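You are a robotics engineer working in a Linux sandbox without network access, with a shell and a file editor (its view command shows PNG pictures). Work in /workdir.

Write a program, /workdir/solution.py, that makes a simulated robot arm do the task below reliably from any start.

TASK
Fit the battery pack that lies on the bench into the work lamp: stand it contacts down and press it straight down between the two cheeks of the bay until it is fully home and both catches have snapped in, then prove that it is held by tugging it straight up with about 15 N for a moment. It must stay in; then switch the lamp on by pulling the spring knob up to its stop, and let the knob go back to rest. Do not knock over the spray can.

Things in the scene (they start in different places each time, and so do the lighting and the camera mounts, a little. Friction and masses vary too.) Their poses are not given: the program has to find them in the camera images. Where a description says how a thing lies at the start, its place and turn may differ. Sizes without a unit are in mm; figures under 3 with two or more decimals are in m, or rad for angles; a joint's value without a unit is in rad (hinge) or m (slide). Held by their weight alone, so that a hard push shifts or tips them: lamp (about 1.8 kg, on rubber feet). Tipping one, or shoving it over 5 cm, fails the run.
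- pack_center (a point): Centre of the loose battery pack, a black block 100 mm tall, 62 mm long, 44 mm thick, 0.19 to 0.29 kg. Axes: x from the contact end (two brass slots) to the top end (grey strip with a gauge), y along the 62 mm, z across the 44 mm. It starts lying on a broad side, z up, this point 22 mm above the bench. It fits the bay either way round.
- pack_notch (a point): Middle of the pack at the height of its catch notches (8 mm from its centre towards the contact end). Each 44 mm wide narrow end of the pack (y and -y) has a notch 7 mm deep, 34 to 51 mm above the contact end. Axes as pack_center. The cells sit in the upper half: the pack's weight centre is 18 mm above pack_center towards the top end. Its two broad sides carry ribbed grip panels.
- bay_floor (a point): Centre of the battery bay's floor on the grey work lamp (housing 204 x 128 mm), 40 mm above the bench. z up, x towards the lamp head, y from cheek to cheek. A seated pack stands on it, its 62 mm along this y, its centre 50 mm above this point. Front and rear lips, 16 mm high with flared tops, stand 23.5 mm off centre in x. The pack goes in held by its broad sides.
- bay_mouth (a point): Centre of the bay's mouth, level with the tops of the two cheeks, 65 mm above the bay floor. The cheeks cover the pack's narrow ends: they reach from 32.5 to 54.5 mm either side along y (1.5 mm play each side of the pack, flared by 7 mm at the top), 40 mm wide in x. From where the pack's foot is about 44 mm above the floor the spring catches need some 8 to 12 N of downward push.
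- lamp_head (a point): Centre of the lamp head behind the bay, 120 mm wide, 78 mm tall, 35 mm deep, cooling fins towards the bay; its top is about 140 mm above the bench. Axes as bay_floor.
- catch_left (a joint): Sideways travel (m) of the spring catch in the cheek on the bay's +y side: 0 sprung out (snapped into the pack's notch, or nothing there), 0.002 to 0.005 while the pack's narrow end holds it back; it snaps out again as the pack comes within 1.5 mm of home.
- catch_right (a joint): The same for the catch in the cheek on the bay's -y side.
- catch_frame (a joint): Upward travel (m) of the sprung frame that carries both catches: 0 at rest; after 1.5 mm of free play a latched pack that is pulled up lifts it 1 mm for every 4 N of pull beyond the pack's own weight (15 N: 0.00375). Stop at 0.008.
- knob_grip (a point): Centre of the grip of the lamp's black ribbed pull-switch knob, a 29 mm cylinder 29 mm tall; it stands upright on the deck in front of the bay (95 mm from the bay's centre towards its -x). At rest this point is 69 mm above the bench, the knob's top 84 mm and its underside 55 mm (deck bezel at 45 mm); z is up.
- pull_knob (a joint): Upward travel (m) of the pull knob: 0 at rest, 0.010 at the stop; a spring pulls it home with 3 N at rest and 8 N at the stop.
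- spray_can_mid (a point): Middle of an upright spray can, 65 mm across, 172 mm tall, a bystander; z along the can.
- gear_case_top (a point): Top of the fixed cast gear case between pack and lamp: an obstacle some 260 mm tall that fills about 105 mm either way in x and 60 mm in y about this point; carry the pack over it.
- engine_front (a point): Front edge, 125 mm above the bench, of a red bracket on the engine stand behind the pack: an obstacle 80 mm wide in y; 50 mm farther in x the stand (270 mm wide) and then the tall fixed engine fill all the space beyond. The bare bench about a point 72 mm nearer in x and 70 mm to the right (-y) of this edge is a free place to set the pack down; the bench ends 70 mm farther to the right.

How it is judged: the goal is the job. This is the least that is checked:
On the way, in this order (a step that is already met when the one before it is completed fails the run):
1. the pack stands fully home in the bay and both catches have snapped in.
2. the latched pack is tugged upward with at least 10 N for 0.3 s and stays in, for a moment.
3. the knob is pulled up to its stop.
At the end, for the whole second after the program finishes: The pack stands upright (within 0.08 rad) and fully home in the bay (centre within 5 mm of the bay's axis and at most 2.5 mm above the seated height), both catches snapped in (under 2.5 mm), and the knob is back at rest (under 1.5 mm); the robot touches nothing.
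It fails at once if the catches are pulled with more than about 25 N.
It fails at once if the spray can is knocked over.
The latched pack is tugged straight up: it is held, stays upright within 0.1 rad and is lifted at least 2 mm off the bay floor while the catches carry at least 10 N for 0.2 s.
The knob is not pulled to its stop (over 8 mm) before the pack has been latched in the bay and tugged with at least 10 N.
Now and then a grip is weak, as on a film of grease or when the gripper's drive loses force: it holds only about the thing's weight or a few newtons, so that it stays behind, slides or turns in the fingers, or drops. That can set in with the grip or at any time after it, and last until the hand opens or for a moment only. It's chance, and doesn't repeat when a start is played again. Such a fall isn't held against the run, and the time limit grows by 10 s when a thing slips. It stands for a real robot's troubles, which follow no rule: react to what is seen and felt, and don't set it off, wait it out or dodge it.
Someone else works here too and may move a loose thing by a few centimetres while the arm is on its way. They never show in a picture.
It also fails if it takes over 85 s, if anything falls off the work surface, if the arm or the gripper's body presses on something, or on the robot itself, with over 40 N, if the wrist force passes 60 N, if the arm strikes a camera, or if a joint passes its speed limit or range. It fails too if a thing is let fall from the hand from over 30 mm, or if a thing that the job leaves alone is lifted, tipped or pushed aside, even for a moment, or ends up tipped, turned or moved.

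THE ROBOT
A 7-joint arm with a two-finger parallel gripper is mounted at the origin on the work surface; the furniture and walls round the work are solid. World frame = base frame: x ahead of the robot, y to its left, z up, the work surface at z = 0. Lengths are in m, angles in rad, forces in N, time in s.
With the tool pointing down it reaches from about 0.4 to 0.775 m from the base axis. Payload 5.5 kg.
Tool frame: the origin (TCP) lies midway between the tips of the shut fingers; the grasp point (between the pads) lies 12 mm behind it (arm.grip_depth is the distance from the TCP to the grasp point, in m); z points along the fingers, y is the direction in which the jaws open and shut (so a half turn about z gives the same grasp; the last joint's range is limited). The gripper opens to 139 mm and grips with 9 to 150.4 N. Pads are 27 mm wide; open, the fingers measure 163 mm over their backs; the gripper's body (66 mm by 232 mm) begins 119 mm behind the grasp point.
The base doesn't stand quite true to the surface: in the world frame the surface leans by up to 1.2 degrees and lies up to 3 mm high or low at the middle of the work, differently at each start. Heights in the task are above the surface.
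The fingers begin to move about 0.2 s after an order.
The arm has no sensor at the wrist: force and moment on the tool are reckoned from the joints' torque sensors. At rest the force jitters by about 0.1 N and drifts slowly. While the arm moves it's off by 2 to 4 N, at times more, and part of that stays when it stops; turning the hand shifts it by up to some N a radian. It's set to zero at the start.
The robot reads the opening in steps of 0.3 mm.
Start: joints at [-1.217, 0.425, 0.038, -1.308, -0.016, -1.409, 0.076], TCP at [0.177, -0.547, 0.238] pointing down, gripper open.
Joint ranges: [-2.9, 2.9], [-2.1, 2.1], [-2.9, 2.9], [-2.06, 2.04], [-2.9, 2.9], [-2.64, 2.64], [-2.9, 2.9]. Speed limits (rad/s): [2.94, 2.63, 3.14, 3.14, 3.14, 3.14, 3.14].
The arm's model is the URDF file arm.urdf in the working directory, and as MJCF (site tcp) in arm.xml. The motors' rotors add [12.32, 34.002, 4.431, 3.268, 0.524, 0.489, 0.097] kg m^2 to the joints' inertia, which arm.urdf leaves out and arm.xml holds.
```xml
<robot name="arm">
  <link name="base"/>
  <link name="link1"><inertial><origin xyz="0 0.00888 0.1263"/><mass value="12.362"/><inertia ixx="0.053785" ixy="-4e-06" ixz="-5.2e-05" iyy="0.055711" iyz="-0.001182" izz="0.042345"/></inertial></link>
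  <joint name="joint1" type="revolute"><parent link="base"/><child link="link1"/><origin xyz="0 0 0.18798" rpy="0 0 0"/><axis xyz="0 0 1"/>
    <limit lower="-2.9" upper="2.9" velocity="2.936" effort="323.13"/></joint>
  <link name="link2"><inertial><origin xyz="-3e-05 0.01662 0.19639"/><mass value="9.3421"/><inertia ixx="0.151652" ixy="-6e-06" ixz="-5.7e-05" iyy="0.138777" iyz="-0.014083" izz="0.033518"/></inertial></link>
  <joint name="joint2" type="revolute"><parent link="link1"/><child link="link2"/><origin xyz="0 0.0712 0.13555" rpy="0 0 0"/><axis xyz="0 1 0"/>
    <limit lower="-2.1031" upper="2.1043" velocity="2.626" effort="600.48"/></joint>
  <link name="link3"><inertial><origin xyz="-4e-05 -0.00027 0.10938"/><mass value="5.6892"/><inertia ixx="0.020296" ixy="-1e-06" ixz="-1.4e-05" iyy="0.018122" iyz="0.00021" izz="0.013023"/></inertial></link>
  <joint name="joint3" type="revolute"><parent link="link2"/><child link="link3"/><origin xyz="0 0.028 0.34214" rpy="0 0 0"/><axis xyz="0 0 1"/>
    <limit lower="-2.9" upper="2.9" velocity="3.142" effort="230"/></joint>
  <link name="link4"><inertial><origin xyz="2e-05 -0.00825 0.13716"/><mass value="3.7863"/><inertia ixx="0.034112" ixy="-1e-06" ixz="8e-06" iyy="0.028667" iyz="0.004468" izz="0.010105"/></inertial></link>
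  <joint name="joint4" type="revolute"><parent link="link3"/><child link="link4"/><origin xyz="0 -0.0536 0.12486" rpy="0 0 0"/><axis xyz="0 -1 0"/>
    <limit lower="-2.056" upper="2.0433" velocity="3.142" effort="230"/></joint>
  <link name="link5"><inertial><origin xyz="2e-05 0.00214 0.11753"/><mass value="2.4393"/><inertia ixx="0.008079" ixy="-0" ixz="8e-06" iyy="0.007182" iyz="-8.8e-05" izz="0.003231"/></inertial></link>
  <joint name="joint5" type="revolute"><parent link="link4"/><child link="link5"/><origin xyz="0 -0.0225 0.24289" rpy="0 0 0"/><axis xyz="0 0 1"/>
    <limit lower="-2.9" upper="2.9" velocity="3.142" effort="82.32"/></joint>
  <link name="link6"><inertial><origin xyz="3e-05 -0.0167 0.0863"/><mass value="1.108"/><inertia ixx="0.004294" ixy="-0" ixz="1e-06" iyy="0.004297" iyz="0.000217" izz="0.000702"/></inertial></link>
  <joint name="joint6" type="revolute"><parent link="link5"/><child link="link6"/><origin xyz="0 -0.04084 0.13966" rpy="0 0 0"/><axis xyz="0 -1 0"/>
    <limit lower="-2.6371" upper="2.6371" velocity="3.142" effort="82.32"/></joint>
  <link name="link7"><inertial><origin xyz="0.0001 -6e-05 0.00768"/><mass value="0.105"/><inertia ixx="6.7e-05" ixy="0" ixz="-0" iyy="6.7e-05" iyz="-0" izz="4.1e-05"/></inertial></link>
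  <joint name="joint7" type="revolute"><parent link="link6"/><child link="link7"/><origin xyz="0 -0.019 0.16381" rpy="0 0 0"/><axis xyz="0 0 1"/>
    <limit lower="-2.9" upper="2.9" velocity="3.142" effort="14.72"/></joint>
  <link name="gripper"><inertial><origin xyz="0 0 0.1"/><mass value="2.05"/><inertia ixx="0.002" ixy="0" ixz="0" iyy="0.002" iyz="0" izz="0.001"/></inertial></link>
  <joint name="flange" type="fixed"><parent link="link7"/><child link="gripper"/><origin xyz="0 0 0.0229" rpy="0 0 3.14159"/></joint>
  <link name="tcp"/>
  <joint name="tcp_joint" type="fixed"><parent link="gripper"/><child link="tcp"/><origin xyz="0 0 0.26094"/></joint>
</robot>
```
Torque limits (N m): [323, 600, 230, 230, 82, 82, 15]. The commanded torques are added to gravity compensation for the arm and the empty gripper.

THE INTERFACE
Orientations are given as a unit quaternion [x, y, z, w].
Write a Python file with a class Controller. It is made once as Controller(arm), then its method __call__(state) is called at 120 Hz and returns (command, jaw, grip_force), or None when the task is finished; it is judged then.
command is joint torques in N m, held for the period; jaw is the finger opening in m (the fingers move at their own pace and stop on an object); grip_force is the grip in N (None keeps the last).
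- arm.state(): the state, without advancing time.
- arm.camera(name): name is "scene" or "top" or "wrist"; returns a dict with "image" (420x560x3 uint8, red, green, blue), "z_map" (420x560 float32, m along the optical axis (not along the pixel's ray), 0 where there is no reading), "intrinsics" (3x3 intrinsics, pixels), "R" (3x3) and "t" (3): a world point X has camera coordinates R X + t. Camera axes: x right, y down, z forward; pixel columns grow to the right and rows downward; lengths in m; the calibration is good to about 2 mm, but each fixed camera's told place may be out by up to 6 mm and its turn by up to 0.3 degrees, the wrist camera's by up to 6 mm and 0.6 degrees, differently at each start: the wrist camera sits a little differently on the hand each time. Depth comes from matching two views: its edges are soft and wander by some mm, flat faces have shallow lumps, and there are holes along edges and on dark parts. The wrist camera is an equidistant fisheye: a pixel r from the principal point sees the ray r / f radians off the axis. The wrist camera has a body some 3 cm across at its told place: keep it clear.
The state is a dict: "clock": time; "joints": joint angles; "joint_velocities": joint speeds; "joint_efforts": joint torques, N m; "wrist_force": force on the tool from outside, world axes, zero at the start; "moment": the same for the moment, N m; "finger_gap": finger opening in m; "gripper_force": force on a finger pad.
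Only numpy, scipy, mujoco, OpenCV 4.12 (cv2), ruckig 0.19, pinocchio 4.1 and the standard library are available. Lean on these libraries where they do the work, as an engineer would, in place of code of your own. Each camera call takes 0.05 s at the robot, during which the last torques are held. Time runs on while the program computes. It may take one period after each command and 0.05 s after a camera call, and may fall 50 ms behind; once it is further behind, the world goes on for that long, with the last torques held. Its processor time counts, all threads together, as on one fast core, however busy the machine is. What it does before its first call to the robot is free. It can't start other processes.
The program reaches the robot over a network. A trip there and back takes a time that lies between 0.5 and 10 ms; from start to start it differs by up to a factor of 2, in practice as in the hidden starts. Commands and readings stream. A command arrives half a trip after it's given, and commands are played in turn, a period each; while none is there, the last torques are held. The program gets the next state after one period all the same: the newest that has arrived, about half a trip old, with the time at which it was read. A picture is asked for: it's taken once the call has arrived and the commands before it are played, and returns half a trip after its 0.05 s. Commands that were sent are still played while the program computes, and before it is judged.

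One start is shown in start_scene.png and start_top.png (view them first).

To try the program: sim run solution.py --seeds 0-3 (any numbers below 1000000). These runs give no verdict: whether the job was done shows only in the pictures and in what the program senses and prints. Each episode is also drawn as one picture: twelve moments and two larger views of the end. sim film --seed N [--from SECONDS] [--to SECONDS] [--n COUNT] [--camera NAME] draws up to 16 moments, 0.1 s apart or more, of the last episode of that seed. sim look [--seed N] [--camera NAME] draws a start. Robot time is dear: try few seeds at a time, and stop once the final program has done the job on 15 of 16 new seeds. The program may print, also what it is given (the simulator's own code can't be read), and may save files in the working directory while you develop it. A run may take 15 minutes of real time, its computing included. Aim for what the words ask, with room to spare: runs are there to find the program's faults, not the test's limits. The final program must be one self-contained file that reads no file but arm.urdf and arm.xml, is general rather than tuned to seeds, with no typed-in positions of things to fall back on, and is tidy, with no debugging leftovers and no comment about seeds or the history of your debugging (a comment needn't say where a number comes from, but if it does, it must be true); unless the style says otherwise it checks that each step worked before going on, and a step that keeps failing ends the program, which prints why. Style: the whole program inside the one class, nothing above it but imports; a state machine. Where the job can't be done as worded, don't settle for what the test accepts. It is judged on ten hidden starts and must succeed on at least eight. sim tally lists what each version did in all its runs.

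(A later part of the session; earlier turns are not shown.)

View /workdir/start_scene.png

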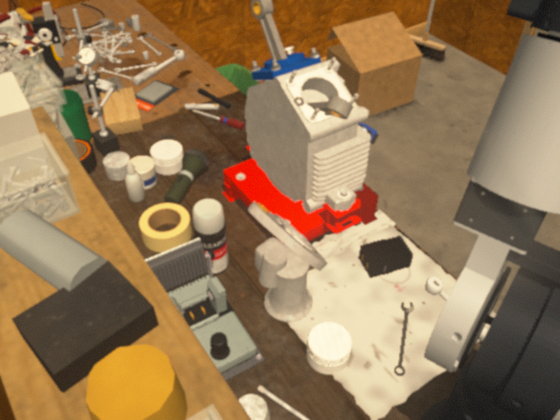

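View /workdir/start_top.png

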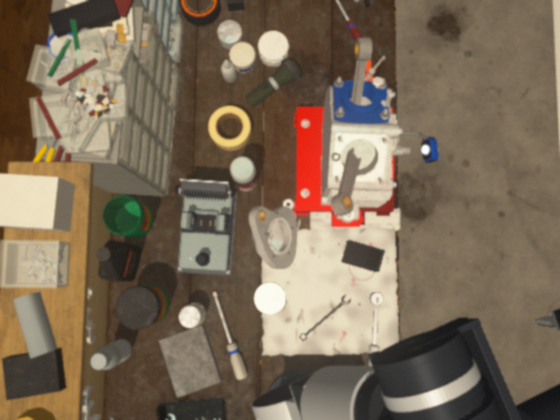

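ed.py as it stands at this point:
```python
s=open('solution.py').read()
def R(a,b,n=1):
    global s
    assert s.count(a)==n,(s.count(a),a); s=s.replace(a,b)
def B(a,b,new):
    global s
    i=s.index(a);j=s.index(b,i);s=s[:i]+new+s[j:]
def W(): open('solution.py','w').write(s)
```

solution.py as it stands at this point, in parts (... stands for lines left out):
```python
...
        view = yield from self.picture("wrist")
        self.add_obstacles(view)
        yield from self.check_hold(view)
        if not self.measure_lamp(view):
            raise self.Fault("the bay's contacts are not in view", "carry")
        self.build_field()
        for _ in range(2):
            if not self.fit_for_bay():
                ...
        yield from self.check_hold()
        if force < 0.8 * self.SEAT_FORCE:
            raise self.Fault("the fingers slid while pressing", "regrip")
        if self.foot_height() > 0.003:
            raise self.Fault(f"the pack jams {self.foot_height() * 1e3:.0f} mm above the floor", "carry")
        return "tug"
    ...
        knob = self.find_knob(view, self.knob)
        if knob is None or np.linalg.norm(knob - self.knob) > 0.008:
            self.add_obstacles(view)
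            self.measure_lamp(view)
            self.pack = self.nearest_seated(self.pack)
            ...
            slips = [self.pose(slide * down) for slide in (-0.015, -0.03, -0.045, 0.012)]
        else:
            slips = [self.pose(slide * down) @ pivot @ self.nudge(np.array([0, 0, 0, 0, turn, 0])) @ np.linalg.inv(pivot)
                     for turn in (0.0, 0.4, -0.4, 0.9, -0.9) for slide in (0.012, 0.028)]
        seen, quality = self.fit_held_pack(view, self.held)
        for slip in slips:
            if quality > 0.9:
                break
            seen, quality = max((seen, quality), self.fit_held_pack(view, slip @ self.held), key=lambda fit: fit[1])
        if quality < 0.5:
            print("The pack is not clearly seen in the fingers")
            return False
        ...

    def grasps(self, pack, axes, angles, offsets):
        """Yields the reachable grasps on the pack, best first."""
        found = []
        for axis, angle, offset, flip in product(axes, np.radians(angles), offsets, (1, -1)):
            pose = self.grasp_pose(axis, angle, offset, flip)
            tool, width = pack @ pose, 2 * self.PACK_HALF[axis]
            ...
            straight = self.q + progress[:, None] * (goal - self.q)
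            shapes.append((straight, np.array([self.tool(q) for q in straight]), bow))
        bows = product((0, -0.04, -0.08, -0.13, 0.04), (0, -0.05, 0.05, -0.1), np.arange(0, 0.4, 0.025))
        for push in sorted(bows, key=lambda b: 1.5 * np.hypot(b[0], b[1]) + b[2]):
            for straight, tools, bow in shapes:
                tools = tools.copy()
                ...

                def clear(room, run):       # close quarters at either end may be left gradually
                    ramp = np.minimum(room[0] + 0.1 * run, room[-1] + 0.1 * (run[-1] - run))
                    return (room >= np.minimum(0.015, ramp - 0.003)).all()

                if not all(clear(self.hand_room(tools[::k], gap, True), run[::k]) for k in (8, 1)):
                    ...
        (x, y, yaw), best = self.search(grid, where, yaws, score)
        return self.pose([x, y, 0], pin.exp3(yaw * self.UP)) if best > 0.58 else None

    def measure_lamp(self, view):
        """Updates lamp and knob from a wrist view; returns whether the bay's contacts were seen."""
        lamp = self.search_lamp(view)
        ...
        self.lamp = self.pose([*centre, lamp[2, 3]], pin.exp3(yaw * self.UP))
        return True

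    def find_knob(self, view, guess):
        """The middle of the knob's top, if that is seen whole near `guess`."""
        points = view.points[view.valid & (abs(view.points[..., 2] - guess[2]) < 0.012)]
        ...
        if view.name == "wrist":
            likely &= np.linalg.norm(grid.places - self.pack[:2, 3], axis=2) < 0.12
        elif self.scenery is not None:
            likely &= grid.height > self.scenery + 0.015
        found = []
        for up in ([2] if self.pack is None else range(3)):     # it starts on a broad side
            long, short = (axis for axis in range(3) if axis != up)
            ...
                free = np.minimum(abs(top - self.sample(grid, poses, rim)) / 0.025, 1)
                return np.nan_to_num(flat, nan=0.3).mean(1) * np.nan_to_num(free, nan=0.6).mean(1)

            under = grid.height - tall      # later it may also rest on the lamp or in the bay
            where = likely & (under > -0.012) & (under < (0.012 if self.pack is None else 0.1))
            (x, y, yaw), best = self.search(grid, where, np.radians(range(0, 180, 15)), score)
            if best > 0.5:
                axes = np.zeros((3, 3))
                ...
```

```bash
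cd /workdir; python - <<'E'
from ed import *
R("likely &= grid.height > self.scenery + 0.015","likely &= grid.height > cv2.dilate(self.scenery, np.ones((3, 3))) + 0.015")
R("""        found = []
        for up in ([2]""","""        support = 0.012                 # it rests on the bench or, after a fall, on the lamp
        if self.pack is not None:
            support = np.where(np.linalg.norm(grid.places - self.lamp[:2, 3], axis=2) < 0.11, 0.11, 0.02)
        found = []
        for up in ([2]""")
R("""            under = grid.height - tall      # later it may also rest on the lamp or in the bay
            where = likely & (under > -0.012) & (under < (0.012 if self.pack is None else 0.1))
""","""            where = likely & (grid.height - tall > -0.012) & (grid.height - tall < support)
""")
R("for slide in (0.012, 0.028)]","for slide in (0.012, 0.028, 0.044)]")
R("""        seen, quality = self.fit_held_pack(view, self.held)
        for slip in slips:
            if quality > 0.9:
                break
            seen, quality = max((seen, quality), self.fit_held_pack(view, slip @ self.held), key=lambda fit: fit[1])
""","""        seen, quality = None, 0.0
        for slip in [np.eye(4), *slips]:
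            fit, agreement = self.fit_held_pack(view, slip @ self.held)
            agreement -= 0.15 * self.difference(fit, self.held)[1]      # of two that fit, the less turned
            if agreement > quality:
                seen, quality = fit, agreement
            if quality > 0.9:
                break
""")
R("if self.foot_height() > 0.003:","if self.foot_height() > 0.008:")
R("""        if not self.measure_lamp(view):
            raise self.Fault("the bay's contacts are not in view", "carry")
""","""        expected = self.lamp
        if not self.locate_lamp(view):
            raise self.Fault("the lamp is not seen", "carry")
        if not self.centre_on_contacts(view) and self.difference(expected, self.lamp)[0] > 0.005:
            raise self.Fault("the bay is not in full view", "carry")
""")
R("self.measure_lamp(view)","self.locate_lamp(view)",2)
B("    def measure_lamp","    def find_knob",'''    def locate_lamp(self, view):
        """Updates lamp and knob from their relief in a wrist view; returns whether both were seen."""
        lamp = self.search_lamp(view)
        if lamp is None:
            return False
        self.lamp, self.knob = lamp, self.apply(lamp, np.array([self.KNOB_X, 0, self.KNOB_TOP]))
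        x, y, z = self.apply(np.linalg.inv(lamp), view.points[view.valid]).T
        deck = (abs(x + 0.025) < 0.08) & (abs(y) < 0.055) & (abs(z - self.DECK) < 0.01)
        knob = self.find_knob(view, self.knob)
        if knob is None or deck.sum() < 500:
            return False
        self.knob = knob
        self.lamp[:3, 3] = [*(knob - self.KNOB_X * lamp[:3, 0])[:2], np.median(z[deck]) - self.DECK]
        return True

    def centre_on_contacts(self, view):
        """Refines the lamp's pose by the two brass contacts in the bay; returns whether it could."""
        x, y, z = self.apply(np.linalg.inv(self.lamp), view.points).transpose(2, 0, 1)
        floor = view.valid & (abs(x) < 0.016) & (abs(y) < 0.022) & (abs(z - self.DECK) < 0.015)
        warmth = view.image[..., 0].astype(float) - view.image[..., 2]
        camera, height = view.pose[:3, 3], self.lamp[2, 3]
        contacts = []
        for half in (floor & (y > 0), floor & (y < 0)):
            if half.sum() < 100:
                return False
            brass = np.clip(warmth[half] - np.median(warmth[floor]) - 20, 0, 20)
            if brass.sum() < 100:
                return False
            ray = view.pose[:3, :3] @ np.average(view.rays[half], axis=0, weights=brass)
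            contacts.append(camera + ray * (height + self.DECK + 0.003 - camera[2]) / ray[2])
        if abs(np.linalg.norm(contacts[0] - contacts[1]) - 0.024) > 0.003:
            return False
        centre = np.mean(contacts, axis=0)[:2]
        yaw = np.arctan2(*(centre - self.knob[:2])[::-1])
        self.lamp = self.pose([*centre, height], pin.exp3(yaw * self.UP))
        return True

''')
R("        for push in sorted(bows, key=lambda b: 1.5 * np.hypot(b[0], b[1]) + b[2]):","        bows = sorted(bows, key=lambda b: 1.5 * np.hypot(b[0], b[1]) + b[2])\n        for spare, push in product((0.015, 0.0), bows):")
R("np.minimum(0.015, ramp - 0.003)","np.minimum(spare, ramp - 0.003)")
W()
E
sed -i 's/measure_lamp/centre_on_contacts/g' devtail.py; awk 'length>120' solution.py | wc -l; sed -n 1,480p solution.py
```

```bash
cd /workdir; sed -n 480,900p solution.py
```

```text
3
from collections import Counter
from itertools import product
from types import SimpleNamespace

import cv2
import mujoco
import numpy as np
import pinocchio as pin
from scipy.integrate import cumulative_trapezoid
from scipy.interpolate import CubicSpline
from scipy.ndimage import gaussian_filter1d, grey_closing, grey_opening, label, map_coordinates
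from scipy.optimize import least_squares
from scipy.spatial import cKDTree
from scipy.spatial.distance import cdist
from scipy.spatial.transform import Rotation


class Controller:
    """Fits the battery pack into the work lamp, tugs it and pulls the switch knob.

    A state machine. Each state is a generator that yields once per control period and
    returns the name of the next state; a failed check raises Fault, which names the state
    that recovers. The usual run is

        map_scene > calibrate > pick > set_down > pick > carry > insert > tug
                  > let_go > pull_knob > verify

    as the pack has to be stood up by its narrow ends before its broad sides can be held.
    Poses are 4x4 matrices in the bench frame: the base frame, levelled on the bench.
    """

    class Fault(Exception):
        """A step did not work; `resume` is the state to go on with (None: give up)."""

        def __init__(self, reason, resume):
            super().__init__(reason)
            self.resume = resume

    DT = 1 / 120
    MAX_FAULTS, MAX_VISITS = 4, 9       # per state
    UP = np.array([0.0, 0.0, 1.0])

    # Arm
    SPEED_LIMIT = np.array([2.94, 2.63, 3.14, 3.14, 3.14, 3.14, 3.14])
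    TORQUE_LIMIT = np.array([323, 600, 230, 230, 82, 82, 15])
    DRY_FRICTION = np.array([4.6, 10.7, 3.0, 3.0, 1.0, 1.4, 0.24])
    VISCOUS_FRICTION = np.array([4.6, 11.0, 2.6, 2.6, 0.7, 0.7, 0.15])
    BANDWIDTH = 20.0                    # rad/s, of the joint servo
    LATENCY = 0.01
    SOLVED = [0, 1, 3, 4, 5, 6]         # joint 3 is chosen freely: it swings the elbow
    SWIVELS = (0.0, 0.35, 0.6, 0.85, 1.1, 1.4, 1.7, -0.5, -1.0)
    LINKS = (                           # body, both ends of a capsule in it, radius
        (1, (0, 0, -0.10), (0, 0, 0.13), 0.11),
        (2, (0, 0.03, 0.0), (0, 0.03, 0.36), 0.075),
        (4, (0, 0.0, 0.0), (0, 0.12, 0.0), 0.08),
        (4, (0, -0.015, 0.08), (0, -0.015, 0.30), 0.05),
        (5, (0, 0.0, 0.04), (0, 0.05, 0.11), 0.04),
        (6, (0, -0.01, 0.0), (0, 0.095, 0.0), 0.05),
        (6, (0, -0.019, 0.05), (0, -0.019, 0.17), 0.035),
    )

    # Things
    PACK_HALF = np.array([0.050, 0.031, 0.022])
    PACK_WEIGHT = 2.4
    TOP_GRASP = 0.022                   # above the pack's centre, just over its weight centre
    DECK, MOUTH, KNOB_TOP, KNOB_GRIP, KNOB_X = 0.040, 0.105, 0.084, 0.069, -0.095
    LAMP_BLOCKS = (                     # x range, y range, height; later ones cover earlier
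        (-0.150, 0.060, -0.090, 0.090, 0.0),
        (-0.122, 0.082, -0.064, 0.064, DECK),
        (-0.020, 0.020, 0.033, 0.055, MOUTH),
        (-0.020, 0.020, -0.055, -0.033, MOUTH),
        (-0.108, -0.082, -0.013, 0.013, KNOB_TOP),
        (0.066, 0.098, -0.060, 0.060, 0.134),
    )
    FREE_PLACE = np.array([-0.072, -0.070])     # from the front edge of the red bracket

    # Forces
    GRIP, PUSH_LIMIT, SEAT_FORCE, TUG_FORCE, KNOB_FORCE = 70.0, 28.0, 20.0, 14.5, 11.5

    # The space that is mapped
    LOW, HIGH, CELL = np.array([0.10, -0.45, 0.0]), np.array([0.85, 0.55, 0.75]), 0.005
    FAR = 0.12                          # obstacle distances are exact up to this

    def __init__(self, arm):
        cv2.setNumThreads(1)
        self.arm = arm
        self.model = mujoco.MjModel.from_xml_path("arm.xml")
        self.model.opt.gravity[:] = 0
        self.model.opt.disableflags |= mujoco.mjtDisableBit.mjDSBL_CONSTRAINT
        self.data = mujoco.MjData(self.model)
        self.first_link = self.model.body_pos[1].copy()
        self.base = np.eye(4)           # the robot's base in the bench frame
        self.sift = cv2.SIFT_create(contrastThreshold=0.008)
        self.build_shapes()

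        self.rays = {}
        self.mount_error = np.zeros(6)  # of the wrist camera, in its own frame
        self.survey, self.landmarks, self.matches = [], [], []
        self.obstacles = self.gear_case = np.zeros((0, 3))
        self.field = self.scenery = None
        self.pack = self.lamp = self.knob = self.free_place = None
        self.held = None                # the pack's pose in the tool frame while it is held
        self.width = 0.0                # of the pack between the jaws
        self.load = 0.0                 # a downward pull on the empty hand, to be carried
        self.tugged = False

        self.state = arm.state()
        self.home = np.array(self.state["joints"])
        self.q, self.qd, self.qdd = self.home.copy(), np.zeros(7), np.zeros(7)
        self.error_sum = np.zeros(7)
        self.friction = self.DRY_FRICTION.copy()
        self.parked = True
        self.force, self.tare = np.zeros(3), np.zeros(3)
        self.jaw = self.state["finger_gap"]
        self.machine = self.run()

    def __call__(self, state):
        self.state = state
        self.force += 0.4 * (self.base[:3, :3] @ state["wrist_force"] - self.force)
        try:
            next(self.machine)
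        except StopIteration:
            return None
        return self.torque(), self.jaw, self.GRIP

    def run(self):
        name, faults, visits = "map_scene", Counter(), Counter()
        while name != "done":
            visits[name] += 1
            if visits[name] > self.MAX_VISITS:
                print(f"Giving up: the job keeps coming back to {name}")
                return
            try:
                name = yield from getattr(self, name)()
            except self.Fault as fault:
                faults[name] += 1
                print(f"{self.state['clock']:.1f} s, {name}: {fault}")
                yield from self.park()
                if fault.resume is None or faults[name] >= self.MAX_FAULTS:
                    print(f"Giving up in {name}: {fault}")
                    return
                name = fault.resume
        print(f"Done after {self.state['clock']:.1f} s")

    # ------------------------------------------------------------------ states

    def map_scene(self):
        """Finds the bench, the obstacles, the lamp and the pack from above."""
        view = yield from self.picture("top")
        self.level([view])
        self.add_obstacles(view)
        self.lamp = self.search_lamp(view)
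        packs = self.search_pack(view)
        if self.lamp is None or not packs:
            raise self.Fault("the lamp or the pack is not seen from above", "map_scene")
        self.pack = packs[0]
        grid = self.height_map(view)
        grid.height[(np.linalg.norm(grid.places - self.pack[:2, 3], axis=2) < 0.07) & (grid.height < 0.06)] = 0
        self.scenery = np.nan_to_num(grid.height)
        self.gear_case = self.find_gear_case(grid)
        self.obstacles = self.obstacles[self.box_distance(self.obstacles, self.pack) > 0.025]
        return "calibrate"

    def calibrate(self):
        """Two wrist views with the hand turned between them show how the camera is mounted."""
        views = self.survey = []
        for yaws, lean in (((-80, -65), 0.3), ((0, 15), 0.0)):
            yield from self.move(self.viewpoint(self.pack[:3, 3], 0.2, np.radians(yaws), lean))
            views.append((yield from self.picture("wrist")))
            self.refine_mount(views[-1])
        self.level(views)
        for view in views:
            self.add_obstacles(view)
        self.free_place = self.find_free_place(views[-1])
        return "pick" if self.recognise_pack(views[-1]) else "inspect_pack"

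    def inspect_pack(self):
        """Looks closely at the place where the pack is thought to be."""
        yield from self.withdraw()
        yield from self.move(self.viewpoint(self.pack[:3, 3], 0.18, np.radians(range(-180, 180, 30))))
        view = yield from self.picture("wrist")
        self.add_obstacles(view)
        if not self.recognise_pack(view):
            raise self.Fault("the pack is not where it was", "find_pack")
        return "pick"

    def find_pack(self):
        """Takes the arm out of the top camera's view and searches the whole bench."""
        yield from self.withdraw()
        yield from self.move(self.home)
        view = yield from self.picture("top")
        packs = self.search_pack(view)
        if not packs:
            raise self.Fault("the pack is nowhere to be seen", "find_pack")
        self.pack = packs[0]
        return "inspect_pack"

    def pick(self):
        """Grasps the pack: for the bay if it stands, else so that it can be stood up."""
        self.build_field()
        grasp = self.plan_pick()
        self.jaw = grasp.gap
        yield from self.move(grasp.q_before)

        for back in (0.05, 0.0):
            view = yield from self.picture("wrist")
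            if back:
                self.refine_mount(view)
                self.level(self.survey)
                self.place_view(view)
            seen, quality = self.fit_resting_pack(view, self.pack)
            shift, turn = self.difference(self.pack, seen)
            if quality < 0.7 or shift > 0.008 or turn > 0.1:
                raise self.Fault("the pack has been moved", "inspect_pack")
            self.pack = seen
            target = self.pack @ grasp.pose
            yield from self.line(target @ self.pose([0, 0, -back]), 12.0, 0.3 if back else 0.09)

        self.tugged = False
        yield from self.close(grasp.width, "inspect_pack")
        yield from self.take_hold(grasp.width)
        if self.in_bay(self.pack):
            return "insert"
        lift = 0.025 * self.UP - 0.008 * target[:3, 2]
        yield from self.line(self.pose(lift) @ self.tool())
        if (yield from self.check_hold()) or self.grip_weak():
            yield from self.zero_force()
            way = np.linalg.norm(lift)
            yield from self.press(-lift / way, 10.0, way, rush=way, dwell=0.05)
            self.held = None
            yield from self.open(grasp.gap)
            raise self.Fault("the grip gave way as the pack was lifted", "inspect_pack")
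        return self.next_step()

    def set_down(self):
        """Stands the held pack on the free place (or lays it there, if only that is possible)."""
        yield from self.withdraw()
        for attempt in range(3):
            place = (self.plan_place(self.held, self.width, self.q, True)
                     or self.plan_place(self.held, self.width, self.q, False))
            if place is None and attempt == 0:
                raise self.Fault("no way to set the pack down", None)
            if place is None:
                break
            yield from self.move(place.q_before)
            if not (yield from self.check_hold()):
                break
        yield from self.lower(0.0)
        return "inspect_pack"

    def carry(self):
        """Brings the pack over the bay, measuring the lamp on the way."""
        yield from self.withdraw()
        yield from self.move(self.plan_hover().q_look)
        view = yield from self.picture("wrist")
        self.add_obstacles(view)
        yield from self.check_hold(view)
        expected = self.lamp
        if not self.locate_lamp(view):
            raise self.Fault("the lamp is not seen", "carry")
        if not self.centre_on_contacts(view) and self.difference(expected, self.lamp)[0] > 0.005:
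            raise self.Fault("the bay is not in full view", "carry")
        self.build_field()
        for _ in range(2):
            if not self.fit_for_bay():
                raise self.Fault("the pack has slipped too far in the fingers", "set_down")
            yield from self.move(self.plan_hover().q)
            view = yield from self.picture("wrist")
            knob = self.find_knob(view, self.knob)
            if knob is None or np.linalg.norm(knob - self.knob) > 0.004:
                raise self.Fault("the lamp has been moved", "carry")
            if not (yield from self.check_hold(view)):
                break
        return "insert"

    def insert(self):
        """Presses the pack straight down until it stands on the bay's floor."""
        down = -self.lamp[:3, 2]
        yield from self.zero_force()
        if self.foot_height() > 0.033:
            # Held dead level, the foot hooks on both catches' noses at once and needs about 23 N
            # to pass; a degree of lean lets them give way in turn.
            yield from self.lean(np.radians([1.0, 1.0, 0.0]))
            gap = self.foot_height() - 0.03
            yield from self.press(down, self.PUSH_LIMIT, gap, rush=gap, dwell=0.05, give=True)
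            yield from self.lean(np.radians([-1.0, -1.0, 0.0]))
        gap = self.foot_height()
        _, force = yield from self.press(down, self.SEAT_FORCE, gap + 0.005, rush=gap - 0.003, dwell=0.2, give=True)
        yield from self.press(down, 2.0, 0.0, dwell=0.05)
        yield from self.check_hold()
        if force < 0.8 * self.SEAT_FORCE:
            raise self.Fault("the fingers slid while pressing", "regrip")
        if self.foot_height() > 0.008:
            raise self.Fault(f"the pack jams {self.foot_height() * 1e3:.0f} mm above the floor", "carry")
        return "tug"

    def regrip(self):
        """Takes a fresh grip on the pack in the bay, opening just enough to let go of it."""
        if not self.in_bay(self.tool() @ self.held):
            return self.next_step()
        yield from self.release(0.012)
        upright = self.nearest_seated(self.pack)
        upright[:3, 3] = self.pack[:3, 3]
        targets = [upright @ self.grasp_pose(2, 0.0, self.TOP_GRASP, flip) for flip in (1, -1)]
        yield from self.line(min(targets, key=lambda t: self.difference(t, self.tool())[1]))
        yield from self.close(self.width, "inspect_pack")
        yield from self.take_hold(self.width)
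        return "insert"

    def tug(self):
        """Pulls the pack up against its catches."""
        up = self.lamp[:3, 2]
        play, _ = yield from self.press(up, self.TUG_FORCE, 0.001, dwell=0.05)
        yield from self.zero_force()    # within the free play the hand carries just the pack's weight
        lift, force = yield from self.press(up, self.TUG_FORCE, 0.0065 - play, dwell=0.7, give=True)
        print(f"Tug: {force:.1f} N, {(play + lift) * 1e3:.1f} mm up")
        yield from self.press(-up, 2.0, play + lift, dwell=0.05)
        slipped = yield from self.check_hold()
        if force < 0.78 * self.TUG_FORCE:
            raise self.Fault("the fingers slid" if slipped else "the catches did not hold", "regrip")
        self.tugged = True
        return "let_go"

    def let_go(self):
        yield from self.release()
        yield from self.withdraw()
        return "pull_knob"

    def pull_knob(self):
        """Pulls the knob to its stop and eases it back."""
        yield from self.withdraw()
        self.build_field()
        self.jaw = 0.055
        yield from self.move(self.plan_knob())
        view = yield from self.picture("wrist")
        knob = self.find_knob(view, self.knob)
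        if knob is None or np.linalg.norm(knob - self.knob) > 0.008:
            self.add_obstacles(view)
            self.locate_lamp(view)
            self.pack = self.nearest_seated(self.pack)
            raise self.Fault("the knob is not where it was", "pull_knob")
        self.knob = knob
        up = self.lamp[:3, 2]
        target = self.on_knob(self.tool()[:3, :3])
        yield from self.line(self.pose(0.04 * up) @ target)
        yield from self.line(target, limit=12.0, speed=0.08)
        yield from self.zero_force()
        yield from self.close(0.029, "pull_knob")

        lift, force = yield from self.press(up, self.KNOB_FORCE, 0.0108, rush=0.008, dwell=0.25, give=True)
        self.load = force
        travel = self.heights_on_deck((yield from self.picture("wrist")))[0]
        self.load = 0.0
        print(f"Knob: {force:.1f} N, seen {travel * 1e3:.1f} mm up")
        yield from self.press(-up, 1.0, lift, rush=lift - 0.002, dwell=0.05, give=True)
        yield from self.open(0.055)
        if not travel > 0.009:
            raise self.Fault("the knob did not come up to its stop", "pull_knob")
        return "verify"

    def verify(self):
        """Backs off and checks that the pack is home and the knob at rest."""
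        yield from self.withdraw()
        middle = (self.knob + self.pack[:3, 3]) / 2
        yield from self.move(self.viewpoint(middle, 0.16, np.radians(range(-180, 180, 30))))
        view = yield from self.picture("wrist")
        self.locate_lamp(view)
        self.pack = self.nearest_seated(self.pack)
        knob, pack = self.heights_on_deck(view)
        print(f"At the end the knob is {knob * 1e3:.1f} mm and the pack {pack * 1e3:.1f} mm up")
        if not abs(pack) < 0.0025:
            raise self.Fault("the pack is not seen home in the bay", "inspect_pack")
        if not abs(knob) < 0.002:
            raise self.Fault("the knob is not seen at rest", "pull_knob")
        return "done"

    # ------------------------------------------------------------------ the pack in the hand

    def open(self, gap):
        self.jaw = gap
        for _ in range(180):
            yield
            if self.state["finger_gap"] > gap - 0.003:
                return
        raise self.Fault("the gripper does not open", None)

    def close(self, width, resume):
        gap, self.jaw, gaps = self.jaw, 0.0, []
        while len(gaps) < 45 or (np.ptp(gaps[-10:]) > 0.0005 and len(gaps) < 200):
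            yield
            gaps.append(self.state["finger_gap"])
        if abs(gaps[-1] - width) > 0.004 or self.grip_weak():
            reason = f"bad grip: {gaps[-1] * 1e3:.0f} mm, {self.state['gripper_force']:.0f} N"
            yield from self.open(gap)
            raise self.Fault(reason, resume)

    def take_hold(self, width):
        """Notes how the pack sits in the hand, now that the jaws have squared and centred it."""
        held = np.linalg.inv(self.tool(self.state["joints"])) @ self.pack
        axis = np.argmax(abs(held[1, :3]))
        square = Rotation.align_vectors([0, np.sign(held[1, axis]), 0], held[:3, axis])[0]
        self.held = self.pose(held[:3, 3] * [1, 0, 1], square.as_matrix() @ held[:3, :3])
        self.width = width
        yield from self.check_hold()

    def check_hold(self, view=None):
        """Looks at the held pack; returns whether it has slipped in the fingers."""
        if view is None:
            view = yield from self.picture("wrist")
        self.watch_grip()
        down = view.tool[:3, :3].T @ -self.UP * [1, 0, 1]
        pivot = self.pose([0, 0, -self.arm.grip_depth])
        in_bay = self.in_bay(view.tool @ self.held)
        if in_bay:
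            slips = [self.pose(slide * down) for slide in (-0.015, -0.03, -0.045, 0.012)]
        else:
            slips = [self.pose(slide * down) @ pivot @ self.nudge(np.array([0, 0, 0, 0, turn, 0])) @ np.linalg.inv(pivot)
                     for turn in (0.0, 0.4, -0.4, 0.9, -0.9) for slide in (0.012, 0.028, 0.044)]
        seen, quality = None, 0.0
        for slip in [np.eye(4), *slips]:
            fit, agreement = self.fit_held_pack(view, slip @ self.held)
            agreement -= 0.15 * self.difference(fit, self.held)[1]      # of two that fit, the less turned
            if agreement > quality:
                seen, quality = fit, agreement
            if quality > 0.9:
                break
        if quality < 0.5:
            print("The pack is not clearly seen in the fingers")
            return False
        shift, turn = self.difference(self.held, seen)
        if shift < (0.0025 if in_bay else 0.004) and turn < 0.07:
            return False
        print(f"The pack slipped by {shift * 1e3:.0f} mm and {np.degrees(turn):.0f} degrees")
        self.held = seen
        return True

    def grip_weak(self):
        return self.state["gripper_force"] < 0.85 * self.GRIP

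    def grip_lost(self):
        return self.held is not None and self.state["finger_gap"] < self.width - 0.008

    def watch_grip(self):
        if self.grip_lost():
            self.pack, self.held = self.tool() @ self.held, None
            resume = "inspect_pack" if self.lowest(self.pack) < 0.06 else "find_pack"
            self.pack[2, 3] = self.PACK_HALF[0]
            raise self.Fault("the pack fell out of the fingers", resume)

    def lower(self, height):
        """Lowers the held pack onto a surface at about `height` and lets go of it."""
        yield from self.zero_force()
        gap = max(self.lowest(self.tool() @ self.held) - height, 0.0)
        _, force = yield from self.press(-self.UP, 6.0, gap + 0.006, rush=gap - 0.003, dwell=0.05)
        if force < 4.0:
            yield from self.check_hold()
            if self.lowest(self.tool() @ self.held) > height + 0.012:
                raise self.Fault("nothing is felt under the pack", "set_down")
        else:
            yield from self.press(-self.UP, 2.5, 0.0, dwell=0.05)
        yield from self.release()

    def lean(self, turn):
        """Turns the held pack about its foot by a rotation vector in the lamp's frame."""
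        foot = self.apply(self.tool() @ self.held, self.PACK_HALF * [-1, 0, 0])
        yield from self.line(self.pose(foot, pin.exp3(self.lamp[:3, :3] @ turn)) @ self.pose(-foot) @ self.tool(), np.inf)

    def release(self, play=0.024):
        self.pack, self.held = self.tool() @ self.held, None
        yield from self.open(self.width + play)

    def withdraw(self):
        """Draws the hand back out of whatever it is close to."""
        yield from self.park()
        tool = self.tool()
        if self.held is not None:
            pack = tool @ self.held
            rise = self.MOUTH + 0.02 - self.lowest(pack) if self.in_bay(pack) else 0.0
            if rise > 0.005:
                yield from self.line(self.pose(rise * self.lamp[:3, 2]) @ tool, speed=0.06)
```

```text
                yield from self.line(self.pose(rise * self.lamp[:3, 2]) @ tool, speed=0.06)
            return
        if tool[2, 3] > self.pack[2, 3] + 0.07:
            return
        for back in (0.11, 0.08, 0.05):
            target = tool @ self.pose([0, 0, -back])
            if self.line_path(self.q, target) is not None:
                yield from self.line(target)
                return

    def next_step(self):
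        """The state that takes the job on from how things stand."""
        if self.held is not None:
            return "carry" if self.fit_for_bay() else "set_down"
        return "pull_knob" if self.tugged else "inspect_pack"

    def in_bay(self, pack):
        pack = np.linalg.inv(self.lamp) @ pack
        return pack[2, 0] > 0.9 and np.hypot(*pack[:2, 3]) < 0.025 and self.lowest(pack) < self.MOUTH

    def fit_for_bay(self):
        """Whether the pack is held by its broad sides with its foot ahead."""
        point = np.linalg.inv(self.held) @ [0, 0, -self.arm.grip_depth, 1]
        return (abs(self.held[1, 2]) > 0.9 and self.held[2, 0] < -0.93
                and -0.035 < point[0] < 0.06 and abs(point[1]) < 0.018)

    def foot_height(self):
        pack = np.linalg.inv(self.lamp) @ self.tool() @ self.held
        return pack[2, 3] - self.PACK_HALF[0] - self.DECK

    def lowest(self, pack):
        return pack[2, 3] - abs(pack[2, :3]) @ self.PACK_HALF

    def nearest_seated(self, pack):
        """The pose of a seated pack that is least turned from `pack`."""
        return min((self.seated(side) for side in (1, -1)), key=lambda s: self.difference(s, pack)[1])

    def seated(self, side):
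        axes = self.axes(self.UP, np.array([0.0, side, 0.0]))
        return self.lamp @ self.pose([0, 0, self.DECK + self.PACK_HALF[0]], axes)

    # ------------------------------------------------------------------ planning

    def grasp_pose(self, axis, angle, offset, flip):
        """A tool pose in the pack's frame: jaws along `axis`, the hand `angle` off the top end.

        With the jaws on the pack's two ends the angle counts from a narrow side instead.
        """
        jaws = np.eye(3)[axis]
        along, across = np.delete(np.eye(3), axis, 0)
        approach = -np.cos(angle) * along - np.sin(angle) * across
        point = offset * along * (axis != 0) + 0.005 * np.sign(angle) * across
        axes = self.axes(np.cross(flip * jaws, approach), flip * jaws)
        return self.pose(point + self.arm.grip_depth * approach, axes)

    def grasps(self, pack, axes, angles, offsets):
        """Yields the reachable grasps on the pack, best first."""
        found = []
        for axis, angle, offset, flip in product(axes, np.radians(angles), offsets, (1, -1)):
            pose = self.grasp_pose(axis, angle, offset, flip)
            tool, width = pack @ pose, 2 * self.PACK_HALF[axis]
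            if tool[2, 2] > -0.3 or abs(tool[2, 1]) > 0.5:
                continue
            for play in (0.024, 0.012):
                room = self.hand_room([tool, tool @ self.pose([0, 0, -0.04])], width + play).min()
                if room > 0:
                    cost = (self.squeeze(room) + 30 * abs(offset - offsets[0]) + 40 * (0.024 - play)
                            + 0.6 * abs(abs(angle) - 0.9) + 0.5 * (pose[0, 0] > 0.1))
                    found.append(SimpleNamespace(pose=pose, width=width, gap=width + play, cost=cost))
        reachable = []
        for grasp in sorted(found, key=lambda g: g.cost):
            tool = pack @ grasp.pose
            way = self.best_way(tool, tool @ self.pose([0, 0, -0.10]), self.q)
            if way:
                grasp.q, grasp.q_before, grasp.cost = way.q, way.q_before, grasp.cost + way.cost
                reachable.append(grasp)
            if len(reachable) == 10:
                yield from sorted(reachable, key=lambda g: g.cost)
                reachable = []
        yield from sorted(reachable, key=lambda g: g.cost)

    def plan_pick(self):
        if self.pack[2, 0] > 0.9:
            for grasp in self.grasps(self.pack, [2], [0], [self.TOP_GRASP]):
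                return grasp
        for standing, axes, angles, offsets in (
                (True, [1, 2], range(25, 95, 10), [0.018, 0.027, 0.035]),
                (False, [1, 2], range(30, 170, 10), [0.018, 0.0, 0.03, 0.042]),
                (False, [0], range(0, 190, 10), [0.0])):
            angles = [sign * angle for angle in angles for sign in (1, -1)]
            for grasp in self.grasps(self.pack, axes, angles, offsets):
                if self.plan_place(np.linalg.inv(grasp.pose), grasp.width, grasp.q, standing):
                    return grasp
        raise self.Fault("the pack cannot be reached where it lies", "inspect_pack")

    def plan_place(self, held, width, q_from, standing):
        """The best way to stand the pack on the free place, or to lay it there ready for that."""
        poses = []
        if standing:
            for yaw in np.radians(range(0, 360, 15)):
                axes = self.axes(self.UP, np.array([np.cos(yaw), np.sin(yaw), 0]))
                pack = self.pose([*self.free_place, self.PACK_HALF[0]], axes)
                room = self.hand_room([pack @ self.grasp_pose(2, 0, self.TOP_GRASP, f) for f in (1, -1)], 0.07).max()
                if room > 0:
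                    poses.append((pack, self.squeeze(room)))
        else:
            for yaw, roll in product(np.radians([-60, -90, -120, -150]), np.radians(range(0, 360, 90))):
                axes = pin.exp3(yaw * self.UP) @ pin.exp3(np.array([roll, 0, 0]))     # top end to the open side
                poses.append((self.pose([*self.free_place, abs(axes[2]) @ self.PACK_HALF], axes), 0.0))
        ways = []
        for pack, cost in poses:
            tool = pack @ np.linalg.inv(held)
            room = self.hand_room([tool, tool @ self.pose([0, 0, -0.08])], width + 0.024).min()
            if room > 0 and abs(tool[2, 1]) < 0.2:
                way = self.best_way(tool, self.pose(0.025 * self.UP) @ tool, q_from)
                if way:
                    way.cost += cost + self.squeeze(room)
                    ways.append(way)
        return min(ways, key=lambda w: w.cost, default=None)

    def plan_hover(self):
        """Where to hold the pack over the bay's mouth, and where to look past it into the bay."""
        ways = []
        for side, rise in product((1, -1), (0.065, 0.155)):
            tool = self.seated(side) @ np.linalg.inv(self.held)
            hover = self.pose((self.MOUTH - self.DECK + 0.02) * self.lamp[:3, 2]) @ tool
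            look = self.pose(rise * self.UP) @ hover @ self.pose([0.1 * rise - 0.048, 0, 0])
            room = min(self.hand_room([tool], self.width)[0], self.hand_room([look], self.width, True)[0])
            way = self.best_way(tool, hover, self.q, look)
            if way and room > -0.01:        # at a pinch most of the hand's margin may be used up
                way.q, way.cost = way.q_before, way.cost + self.squeeze(room) + 8 * rise
                ways.append(way)
        if not ways:
            raise self.Fault("the bay cannot be reached", None)
        return min(ways, key=lambda w: w.cost)

    def plan_knob(self):
        """Joint angles over the knob; the hand may lean about its jaws' axis to keep the wrist clear."""
        ways = []
        for yaw, lean in product(np.radians(range(0, 360, 30)), (0.0, 0.2, -0.2)):
            axes = self.lamp[:3, :3] @ self.downward(yaw) @ pin.exp3(np.array([0, lean, 0]))
            tool = self.on_knob(axes)
            room = self.hand_room([tool], 0.06, True).min()
            way = self.best_way(tool, self.pose(0.11 * self.UP) @ tool, self.q) if room > 0 else None
            if way:
                ways.append((way.cost + self.squeeze(room) + 2 * abs(lean), way.q_before))
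        if not ways:
            raise self.Fault("the knob cannot be reached", None)
        return min(ways, key=lambda w: w[0])[1]

    def on_knob(self, axes):
        grip = self.knob - (self.KNOB_TOP - self.KNOB_GRIP - 0.003) * self.UP
        return self.pose(grip + self.arm.grip_depth * axes[:, 2], axes)

    def viewpoint(self, point, height, yaws, lean=0.0):
        """Joint angles from which the wrist camera has `point` in clear view."""
        self.build_field()
        views = []
        inward = -np.r_[point[:2], 0] / np.hypot(*point[:2])
        for rise in (0.0, 0.06, 0.12, 0.18):
            for yaw, shift in product(yaws, (0.0, 0.04)):
                axes = self.downward(yaw) @ pin.exp3(np.array([0, -lean, 0]))
                tool = self.pose(point + shift * inward, axes) @ self.pose([-0.025, 0, -height - rise])
                room = self.hand_room([tool], self.jaw, True).min()
                way = self.best_way(tool, tool, self.q) if room > 0.005 else None
                if way:
                    views.append((way.cost + self.squeeze(room) + 5 * shift, way.q))
            if views:
                return min(views, key=lambda v: v[0])[1]
        raise self.Fault("no viewpoint can be reached", "find_pack")

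    def best_way(self, tool, before, q_from, look=None):
        """The best arm posture for `tool` that also serves the poses on the way to it."""
        wrist = tool[:3, 3] - 0.45 * tool[:3, 2]
        heading, best = np.arctan2(wrist[1], wrist[0]), None
        for swivel in self.SWIVELS:
            path = [self.solve(tool, np.array([heading - 0.7 * swivel, 0.35, swivel, -1.5, 0, -1.3, 0]))]
            for pose in (before, before if look is None else look):
                path.append(None if path[-1] is None else self.solve(pose, path[-1]))
            if path[-1] is None or abs(np.diff(path, axis=0)).max() > 1.0:
                continue
            room = self.arm_room(path).min()
            cost = (1.5 * self.squeeze(room) + 4 * max(0.0, 0.2 - self.slack(np.array(path)))
                    + 0.15 * abs(swivel) + 0.4 * np.linalg.norm(path[-1] - q_from))
            if room > -0.006 and (best is None or cost < best.cost):
                best = SimpleNamespace(q=path[0], q_before=path[1], q_look=path[2], cost=cost)
        return best

    @staticmethod
    def squeeze(room):
        """The cost of having less than 3 cm to spare."""
        return 2 * max(0.0, 1 - room / 0.03) ** 2

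    def route(self, goal):
        """A straight joint move, with the hand bowed away by the least that clears everything."""
        steps = np.linspace(0, 1, 33)
        gap = max(self.jaw, self.state["finger_gap"])
        shapes = []     # how the joints and the bow progress: together, or out first and in last
        for progress, bow in ((steps, np.sin(np.pi * steps)),
                              (0.5 - 0.5 * np.cos(np.pi * steps), 1 - (2 * steps - 1) ** 2),
                              (steps ** 3 * (10 - 15 * steps + 6 * steps ** 2), 1 - (2 * steps - 1) ** 4)):
            straight = self.q + progress[:, None] * (goal - self.q)
            shapes.append((straight, np.array([self.tool(q) for q in straight]), bow))
        bows = product((0, -0.04, -0.08, -0.13, 0.04), (0, -0.05, 0.05, -0.1), np.arange(0, 0.4, 0.025))
        bows = sorted(bows, key=lambda b: 1.5 * np.hypot(b[0], b[1]) + b[2])
        for spare, push in product((0.015, 0.0), bows):
            for straight, tools, bow in shapes:
                tools = tools.copy()
                tools[:, :3, 3] += bow[:, None] * push
                run = np.r_[0, np.cumsum(np.linalg.norm(np.diff(tools[:, :3, 3], axis=0), axis=1))]

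                def clear(room, run):       # close quarters at either end may be left gradually
                    ramp = np.minimum(room[0] + 0.1 * run, room[-1] + 0.1 * (run[-1] - run))
                    return (room >= np.minimum(spare, ramp - 0.003)).all()

                if not all(clear(self.hand_room(tools[::k], gap, True), run[::k]) for k in (8, 1)):
                    continue
                path = [self.q]
                for tool, step in zip(tools[1:], np.diff(straight, axis=0)):
                    path.append(self.solve(tool, path[-1] + step, 0.02))
                    if path[-1] is None or abs(path[-1] - path[-2]).max() > 0.5:
                        break
                else:
                    if abs(path[-1] - goal).max() < 0.01 and clear(self.arm_room(path), run):
                        return np.array(path)
        raise self.Fault("no free path", None)

    # ------------------------------------------------------------------ clearance

    def build_shapes(self):
        """Points that stand for the robot's parts and for the pack's and the lamp's shapes."""
        def shell(low, high, counts):
            index = np.array(list(product(*map(range, counts))))
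            index = index[((index == 0) | (index == np.array(counts) - 1)).any(1)]
            return low + index / (np.array(counts) - 1) * np.subtract(high, low)

        self.finger = shell([-0.0135, 0, -0.12], [0.0135, 0.012, 0], (3, 2, 11))
        self.palm = np.vstack([shell([-0.033, -0.116, -0.256], [0.033, 0.116, -0.125], (4, 11, 6)),
                               shell([0.05, -0.025, -0.26], [0.085, 0.01, -0.225], (2, 2, 2))])
        self.pack_shell = shell(-self.PACK_HALF, self.PACK_HALF, (6, 4, 3))
        self.pack_corners = shell(-self.PACK_HALF, self.PACK_HALF, (2, 2, 2))
        balls = [(body, centre, radius) for body, a, b, radius in self.LINKS for centre in np.linspace(a, b, 6)]
        self.ball_body, self.ball_centre, self.ball_radius = map(np.array, zip(*balls))

        grid = np.mgrid[-0.146:0.1:0.008, -0.084:0.085:0.008].reshape(2, -1).T
        heights = np.full(len(grid), np.nan)
        for x0, x1, y0, y1, height in self.LAMP_BLOCKS:
            heights[((grid >= [x0, y0]) & (grid <= [x1, y1])).all(1)] = height
        self.lamp_shape = np.c_[grid, heights][~np.isnan(heights)]

    def build_field(self):
        """Distance to the obstacles other than the pack, each taken as solid down to the bench."""
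        self.obstacles = self.obstacles[self.box_distance(self.obstacles, self.pack) > 0.009]
        points = np.vstack([self.obstacles, self.gear_case])
        shape = np.round((self.HIGH - self.LOW) / self.CELL).astype(int) + 1
        cells = np.round((points - self.LOW) / self.CELL).astype(int)
        top = np.zeros(shape[:2], int)
        np.maximum.at(top, tuple(cells[:, :2].T), cells[:, 2])
        top = grey_opening(grey_closing(top, 2), 2).astype(np.uint8)    # without pinholes and specks
        far = round(self.FAR / self.CELL)
        layers = (cv2.distanceTransform(np.uint8(top < max(k, 1)), cv2.DIST_L2, 5) for k in range(shape[2]))
        flat = np.array([(np.minimum(layer, far) ** 2 + 0.5).astype(np.int16) for layer in layers])
        squared = flat.copy()
        for k in range(1, far):
            np.minimum(squared[k:], flat[:-k] + k * k, out=squared[k:])
        self.field = np.sqrt(squared, dtype=np.float32) * self.CELL

    def distance(self, points):
        cells = np.moveaxis((points - self.LOW) / self.CELL, -1, 0)
        return map_coordinates(self.field, cells[[2, 0, 1]], order=1, mode="nearest")

    def hand_room(self, tools, gap, mind_pack=False):
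        """Room to spare around the hand at each tool pose; the pack, held or not, counts if asked."""
        finger = self.finger + [0, gap / 2, 0]
        parts = [(finger, 0.003), (finger * [1, -1, 1], 0.003), (self.palm, 0.012)]
        if mind_pack and self.held is not None:
            parts.append((self.apply(self.held, self.pack_shell), 0.006))
        margin = np.concatenate([np.full(len(part), m) for part, m in parts])
        tools = np.asarray(tools)
        points = np.vstack([part for part, _ in parts]) @ tools[:, :3, :3].transpose(0, 2, 1) + tools[:, None, :3, 3]
        distance = self.distance(points)
        if mind_pack and self.held is None:
            distance = np.minimum(distance, self.box_distance(points, self.pack))
        above_bench = 8 * (points[..., 2] - margin)     # the bench is known best: little room will do
        return np.minimum(distance - margin, above_bench).min(1)

    def balls(self, q):
        self.tool(q)
        axes = self.data.xmat[self.ball_body].reshape(-1, 3, 3)
        return self.data.xpos[self.ball_body] + np.einsum("nij,nj->ni", axes, self.ball_centre)

    def arm_room(self, path):
        """Room to spare between the arm and the scene, and between the arm and its own hand."""
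        centres = np.array([self.balls(q) for q in path])
        tools = np.array([self.tool(q) for q in path])
        moving, inner = self.ball_body >= 4, self.ball_body <= 4
        scene = np.minimum(self.distance(centres), centres[..., 2]) - self.ball_radius
        local = (centres[:, inner] - tools[:, None, :3, 3]) @ tools[:, :3, :3]
        outside = np.maximum(abs(local - [0.02, 0, -0.11]) - [0.06, 0.116, 0.15], 0)
        own = np.linalg.norm(outside, axis=-1) - self.ball_radius[inner]
        return np.minimum(scene[:, moving].min(1), own.min(1)) - 0.01

    # ------------------------------------------------------------------ vision

    def picture(self, name):
        yield from self.park()
        shot = self.arm.camera(name)
        intrinsics, depth = shot["intrinsics"], np.asarray(shot["z_map"], np.float32)
        if name not in self.rays:
            rows, columns = np.indices(depth.shape)
            plane = (np.dstack([columns, rows]) - intrinsics[:2, 2]) / intrinsics[0, 0]
            if name == "wrist":
                angle = np.linalg.norm(plane, axis=2, keepdims=True) + 1e-9
                plane *= np.tan(angle) / angle
            self.rays[name] = np.dstack([plane, np.ones_like(depth)]).astype(np.float32)
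        depth = np.where(depth > 0, depth, cv2.medianBlur(depth, 3))
        view = SimpleNamespace(
            name=name, image=shot["image"], grey=cv2.cvtColor(shot["image"], cv2.COLOR_RGB2GRAY),
            depth=depth, rays=self.rays[name], focal=intrinsics[0, 0], centre=intrinsics[:2, 2],
            told=np.linalg.inv(self.pose(shot["t"], shot["R"])), q=np.array(self.state["joints"]),
            step=cv2.morphologyEx(depth, cv2.MORPH_GRADIENT, np.ones((3, 3))))
        self.place_view(view)

        if name == "wrist":
            x, y, z = self.apply(np.linalg.inv(view.tool), view.points).transpose(2, 0, 1)
            beyond = abs(y) - self.state["finger_gap"] / 2
            robot = (z < -0.1) | ((abs(x) < 0.024) & (z < 0.012) & (beyond > 0.001) & (beyond < 0.03))
            view.robot = self.grow(robot & (depth > 0), 3)
        else:
            coarse = view.points[::4, ::4]
            near = cKDTree(self.balls(view.q)).query(coarse, distance_upper_bound=0.14)[0] < 0.14
            near |= np.linalg.norm(coarse - self.apply(view.tool, np.array([0, 0, -0.13])), axis=2) < 0.19
            view.robot = self.grow(np.kron(near & (coarse[..., 2] > 0.1), np.ones((4, 4))), 8)
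        view.valid = (depth > 0) & ~view.robot
        return view

    def place_view(self, view):
        """Puts a view's points in the bench frame, by the newest calibration."""
        view.tool = self.tool(view.q)
        view.pose = self.base @ view.told @ self.nudge(self.mount_error * (view.name == "wrist"))
        view.points = cv2.transform(view.rays * view.depth[..., None], view.pose[:3])

    def project(self, view, points):
        """Pixel positions and depths of points in a wrist view."""
        local = self.apply(np.linalg.inv(view.pose), points)
        radius = np.hypot(local[:, 0], local[:, 1]) + 1e-9
        scale = view.focal * np.arctan2(radius, local[:, 2]) / radius
        return local[:, :2] * scale[:, None] + view.centre, local[:, 2]

    def in_space(self, points):
        return ((points > self.LOW - [0, 0, 0.03]) & (points < self.HIGH)).all(-1)

    def refine_mount(self, view):
        """Finds the mounting error that makes landmarks agree between the wrist views."""
        even = view.valid & ~self.grow(view.step > 0.008, 2) & self.in_space(view.points)
        keys, descriptors = self.sift.detectAndCompute(view.grey, even.astype(np.uint8))
        if len(keys) < 8:
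            return
        pixels = (np.array([key.pt for key in keys]) - 0.25).astype(np.float32)[None]
        local = cv2.remap(view.rays * cv2.blur(view.depth, (5, 5))[..., None], pixels, None, cv2.INTER_LINEAR)[0]
        for told, old_local, old_descriptors in self.landmarks:
            apart = cdist(self.apply(told, old_local), self.apply(view.told, local))
            unlike = np.where(apart < 0.025, cdist(old_descriptors, descriptors), np.inf)
            best = unlike.argmin(1)
            good = (unlike.argmin(0)[best] == np.arange(len(best))) & (unlike.min(1) < 260)
            self.matches.append((told, old_local[good], view.told, local[best[good]]))
        self.landmarks.append((view.told, local, descriptors))

        def residuals(error):
            mount = self.nudge(error)
            gaps = [(self.apply(a @ mount, p) - self.apply(b @ mount, r)).ravel() for a, p, b, r in self.matches]
            return np.concatenate([*gaps, error * [0.25, 0.25, 0.25, 0.17, 0.17, 0.17]])

        self.mount_error = least_squares(residuals, self.mount_error, loss="cauchy", f_scale=0.001,
                                         x_scale=0.005, max_nfev=30).x

    def level(self, views):
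        """Fits the bench's plane and makes it z = 0."""
        for view in views:
            self.place_view(view)
        points = np.vstack([v.points[::3, ::3][v.valid[::3, ::3]] for v in views])
        points = self.apply(np.linalg.inv(self.base), points[self.in_space(points)])
        design, plane = np.c_[points[:, :2], np.ones(len(points))], np.zeros(3)
        for band in (0.02, 0.01, 0.006, 0.004, 0.003):
            on = abs(design @ plane - points[:, 2]) < band
            plane = np.linalg.lstsq(design[on], points[on, 2], rcond=None)[0]
        lean = Rotation.align_vectors(self.UP, [-plane[0], -plane[1], 1])[0]
        self.base = self.pose([0, 0, -plane[2]], lean.as_matrix())
        self.model.body_pos[1] = self.apply(self.base, self.first_link)
        self.model.body_quat[1] = np.roll(lean.as_quat(), 1)
        for view in views:
            self.place_view(view)

    def add_obstacles(self, view):
        """Adds what a view shows to the map, and drops what it sees through."""
        keep, floor = view.valid & (view.step < 0.04), 0.02
        if view.name == "wrist":
            pixels, depths = self.project(view, self.obstacles)
            free = cv2.erode(np.where(view.valid, view.depth, 0), np.ones((3, 3)))
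            free = map_coordinates(free, pixels.T[::-1], order=0)
            self.obstacles = self.obstacles[(depths < 0.05) | (depths > free - 0.008)]
            keep, floor = view.valid & (view.step < 0.012), 0.01
        points = view.points[keep]
        points = points[self.in_space(points) & (points[:, 2] > floor)]
        from_hand = abs(self.apply(np.linalg.inv(view.tool), points) - [0, 0, -0.11])
        points = points[(from_hand > [0.055, 0.13, 0.15]).any(1)]
        if self.held is not None:
            points = points[self.box_distance(points, view.tool @ self.held) > 0.04]
        points = np.vstack([points, self.obstacles])
        cells = np.round(points / 0.003).astype(np.int64) @ [1, 1 << 12, 1 << 24]
        self.obstacles = points[np.unique(cells, return_index=True)[1]]

    def height_map(self, view):
        """Heights and shades on a grid over the mapped space (NaN where nothing is seen)."""
        cell = 0.002 if view.name == "wrist" else 0.004
        keep = view.valid & self.in_space(view.points)
        points, shades = view.points[keep], view.image[keep].max(1)
        order = np.argsort(points[:, 2])
        index = tuple(((points[order, :2] - self.LOW[:2]) / cell).astype(int).T)
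        maps = np.full((2, *((self.HIGH - self.LOW)[:2] / cell + 1).astype(int)), np.nan, np.float32)
        maps[0][index], maps[1][index] = points[order, 2], shades[order]
```

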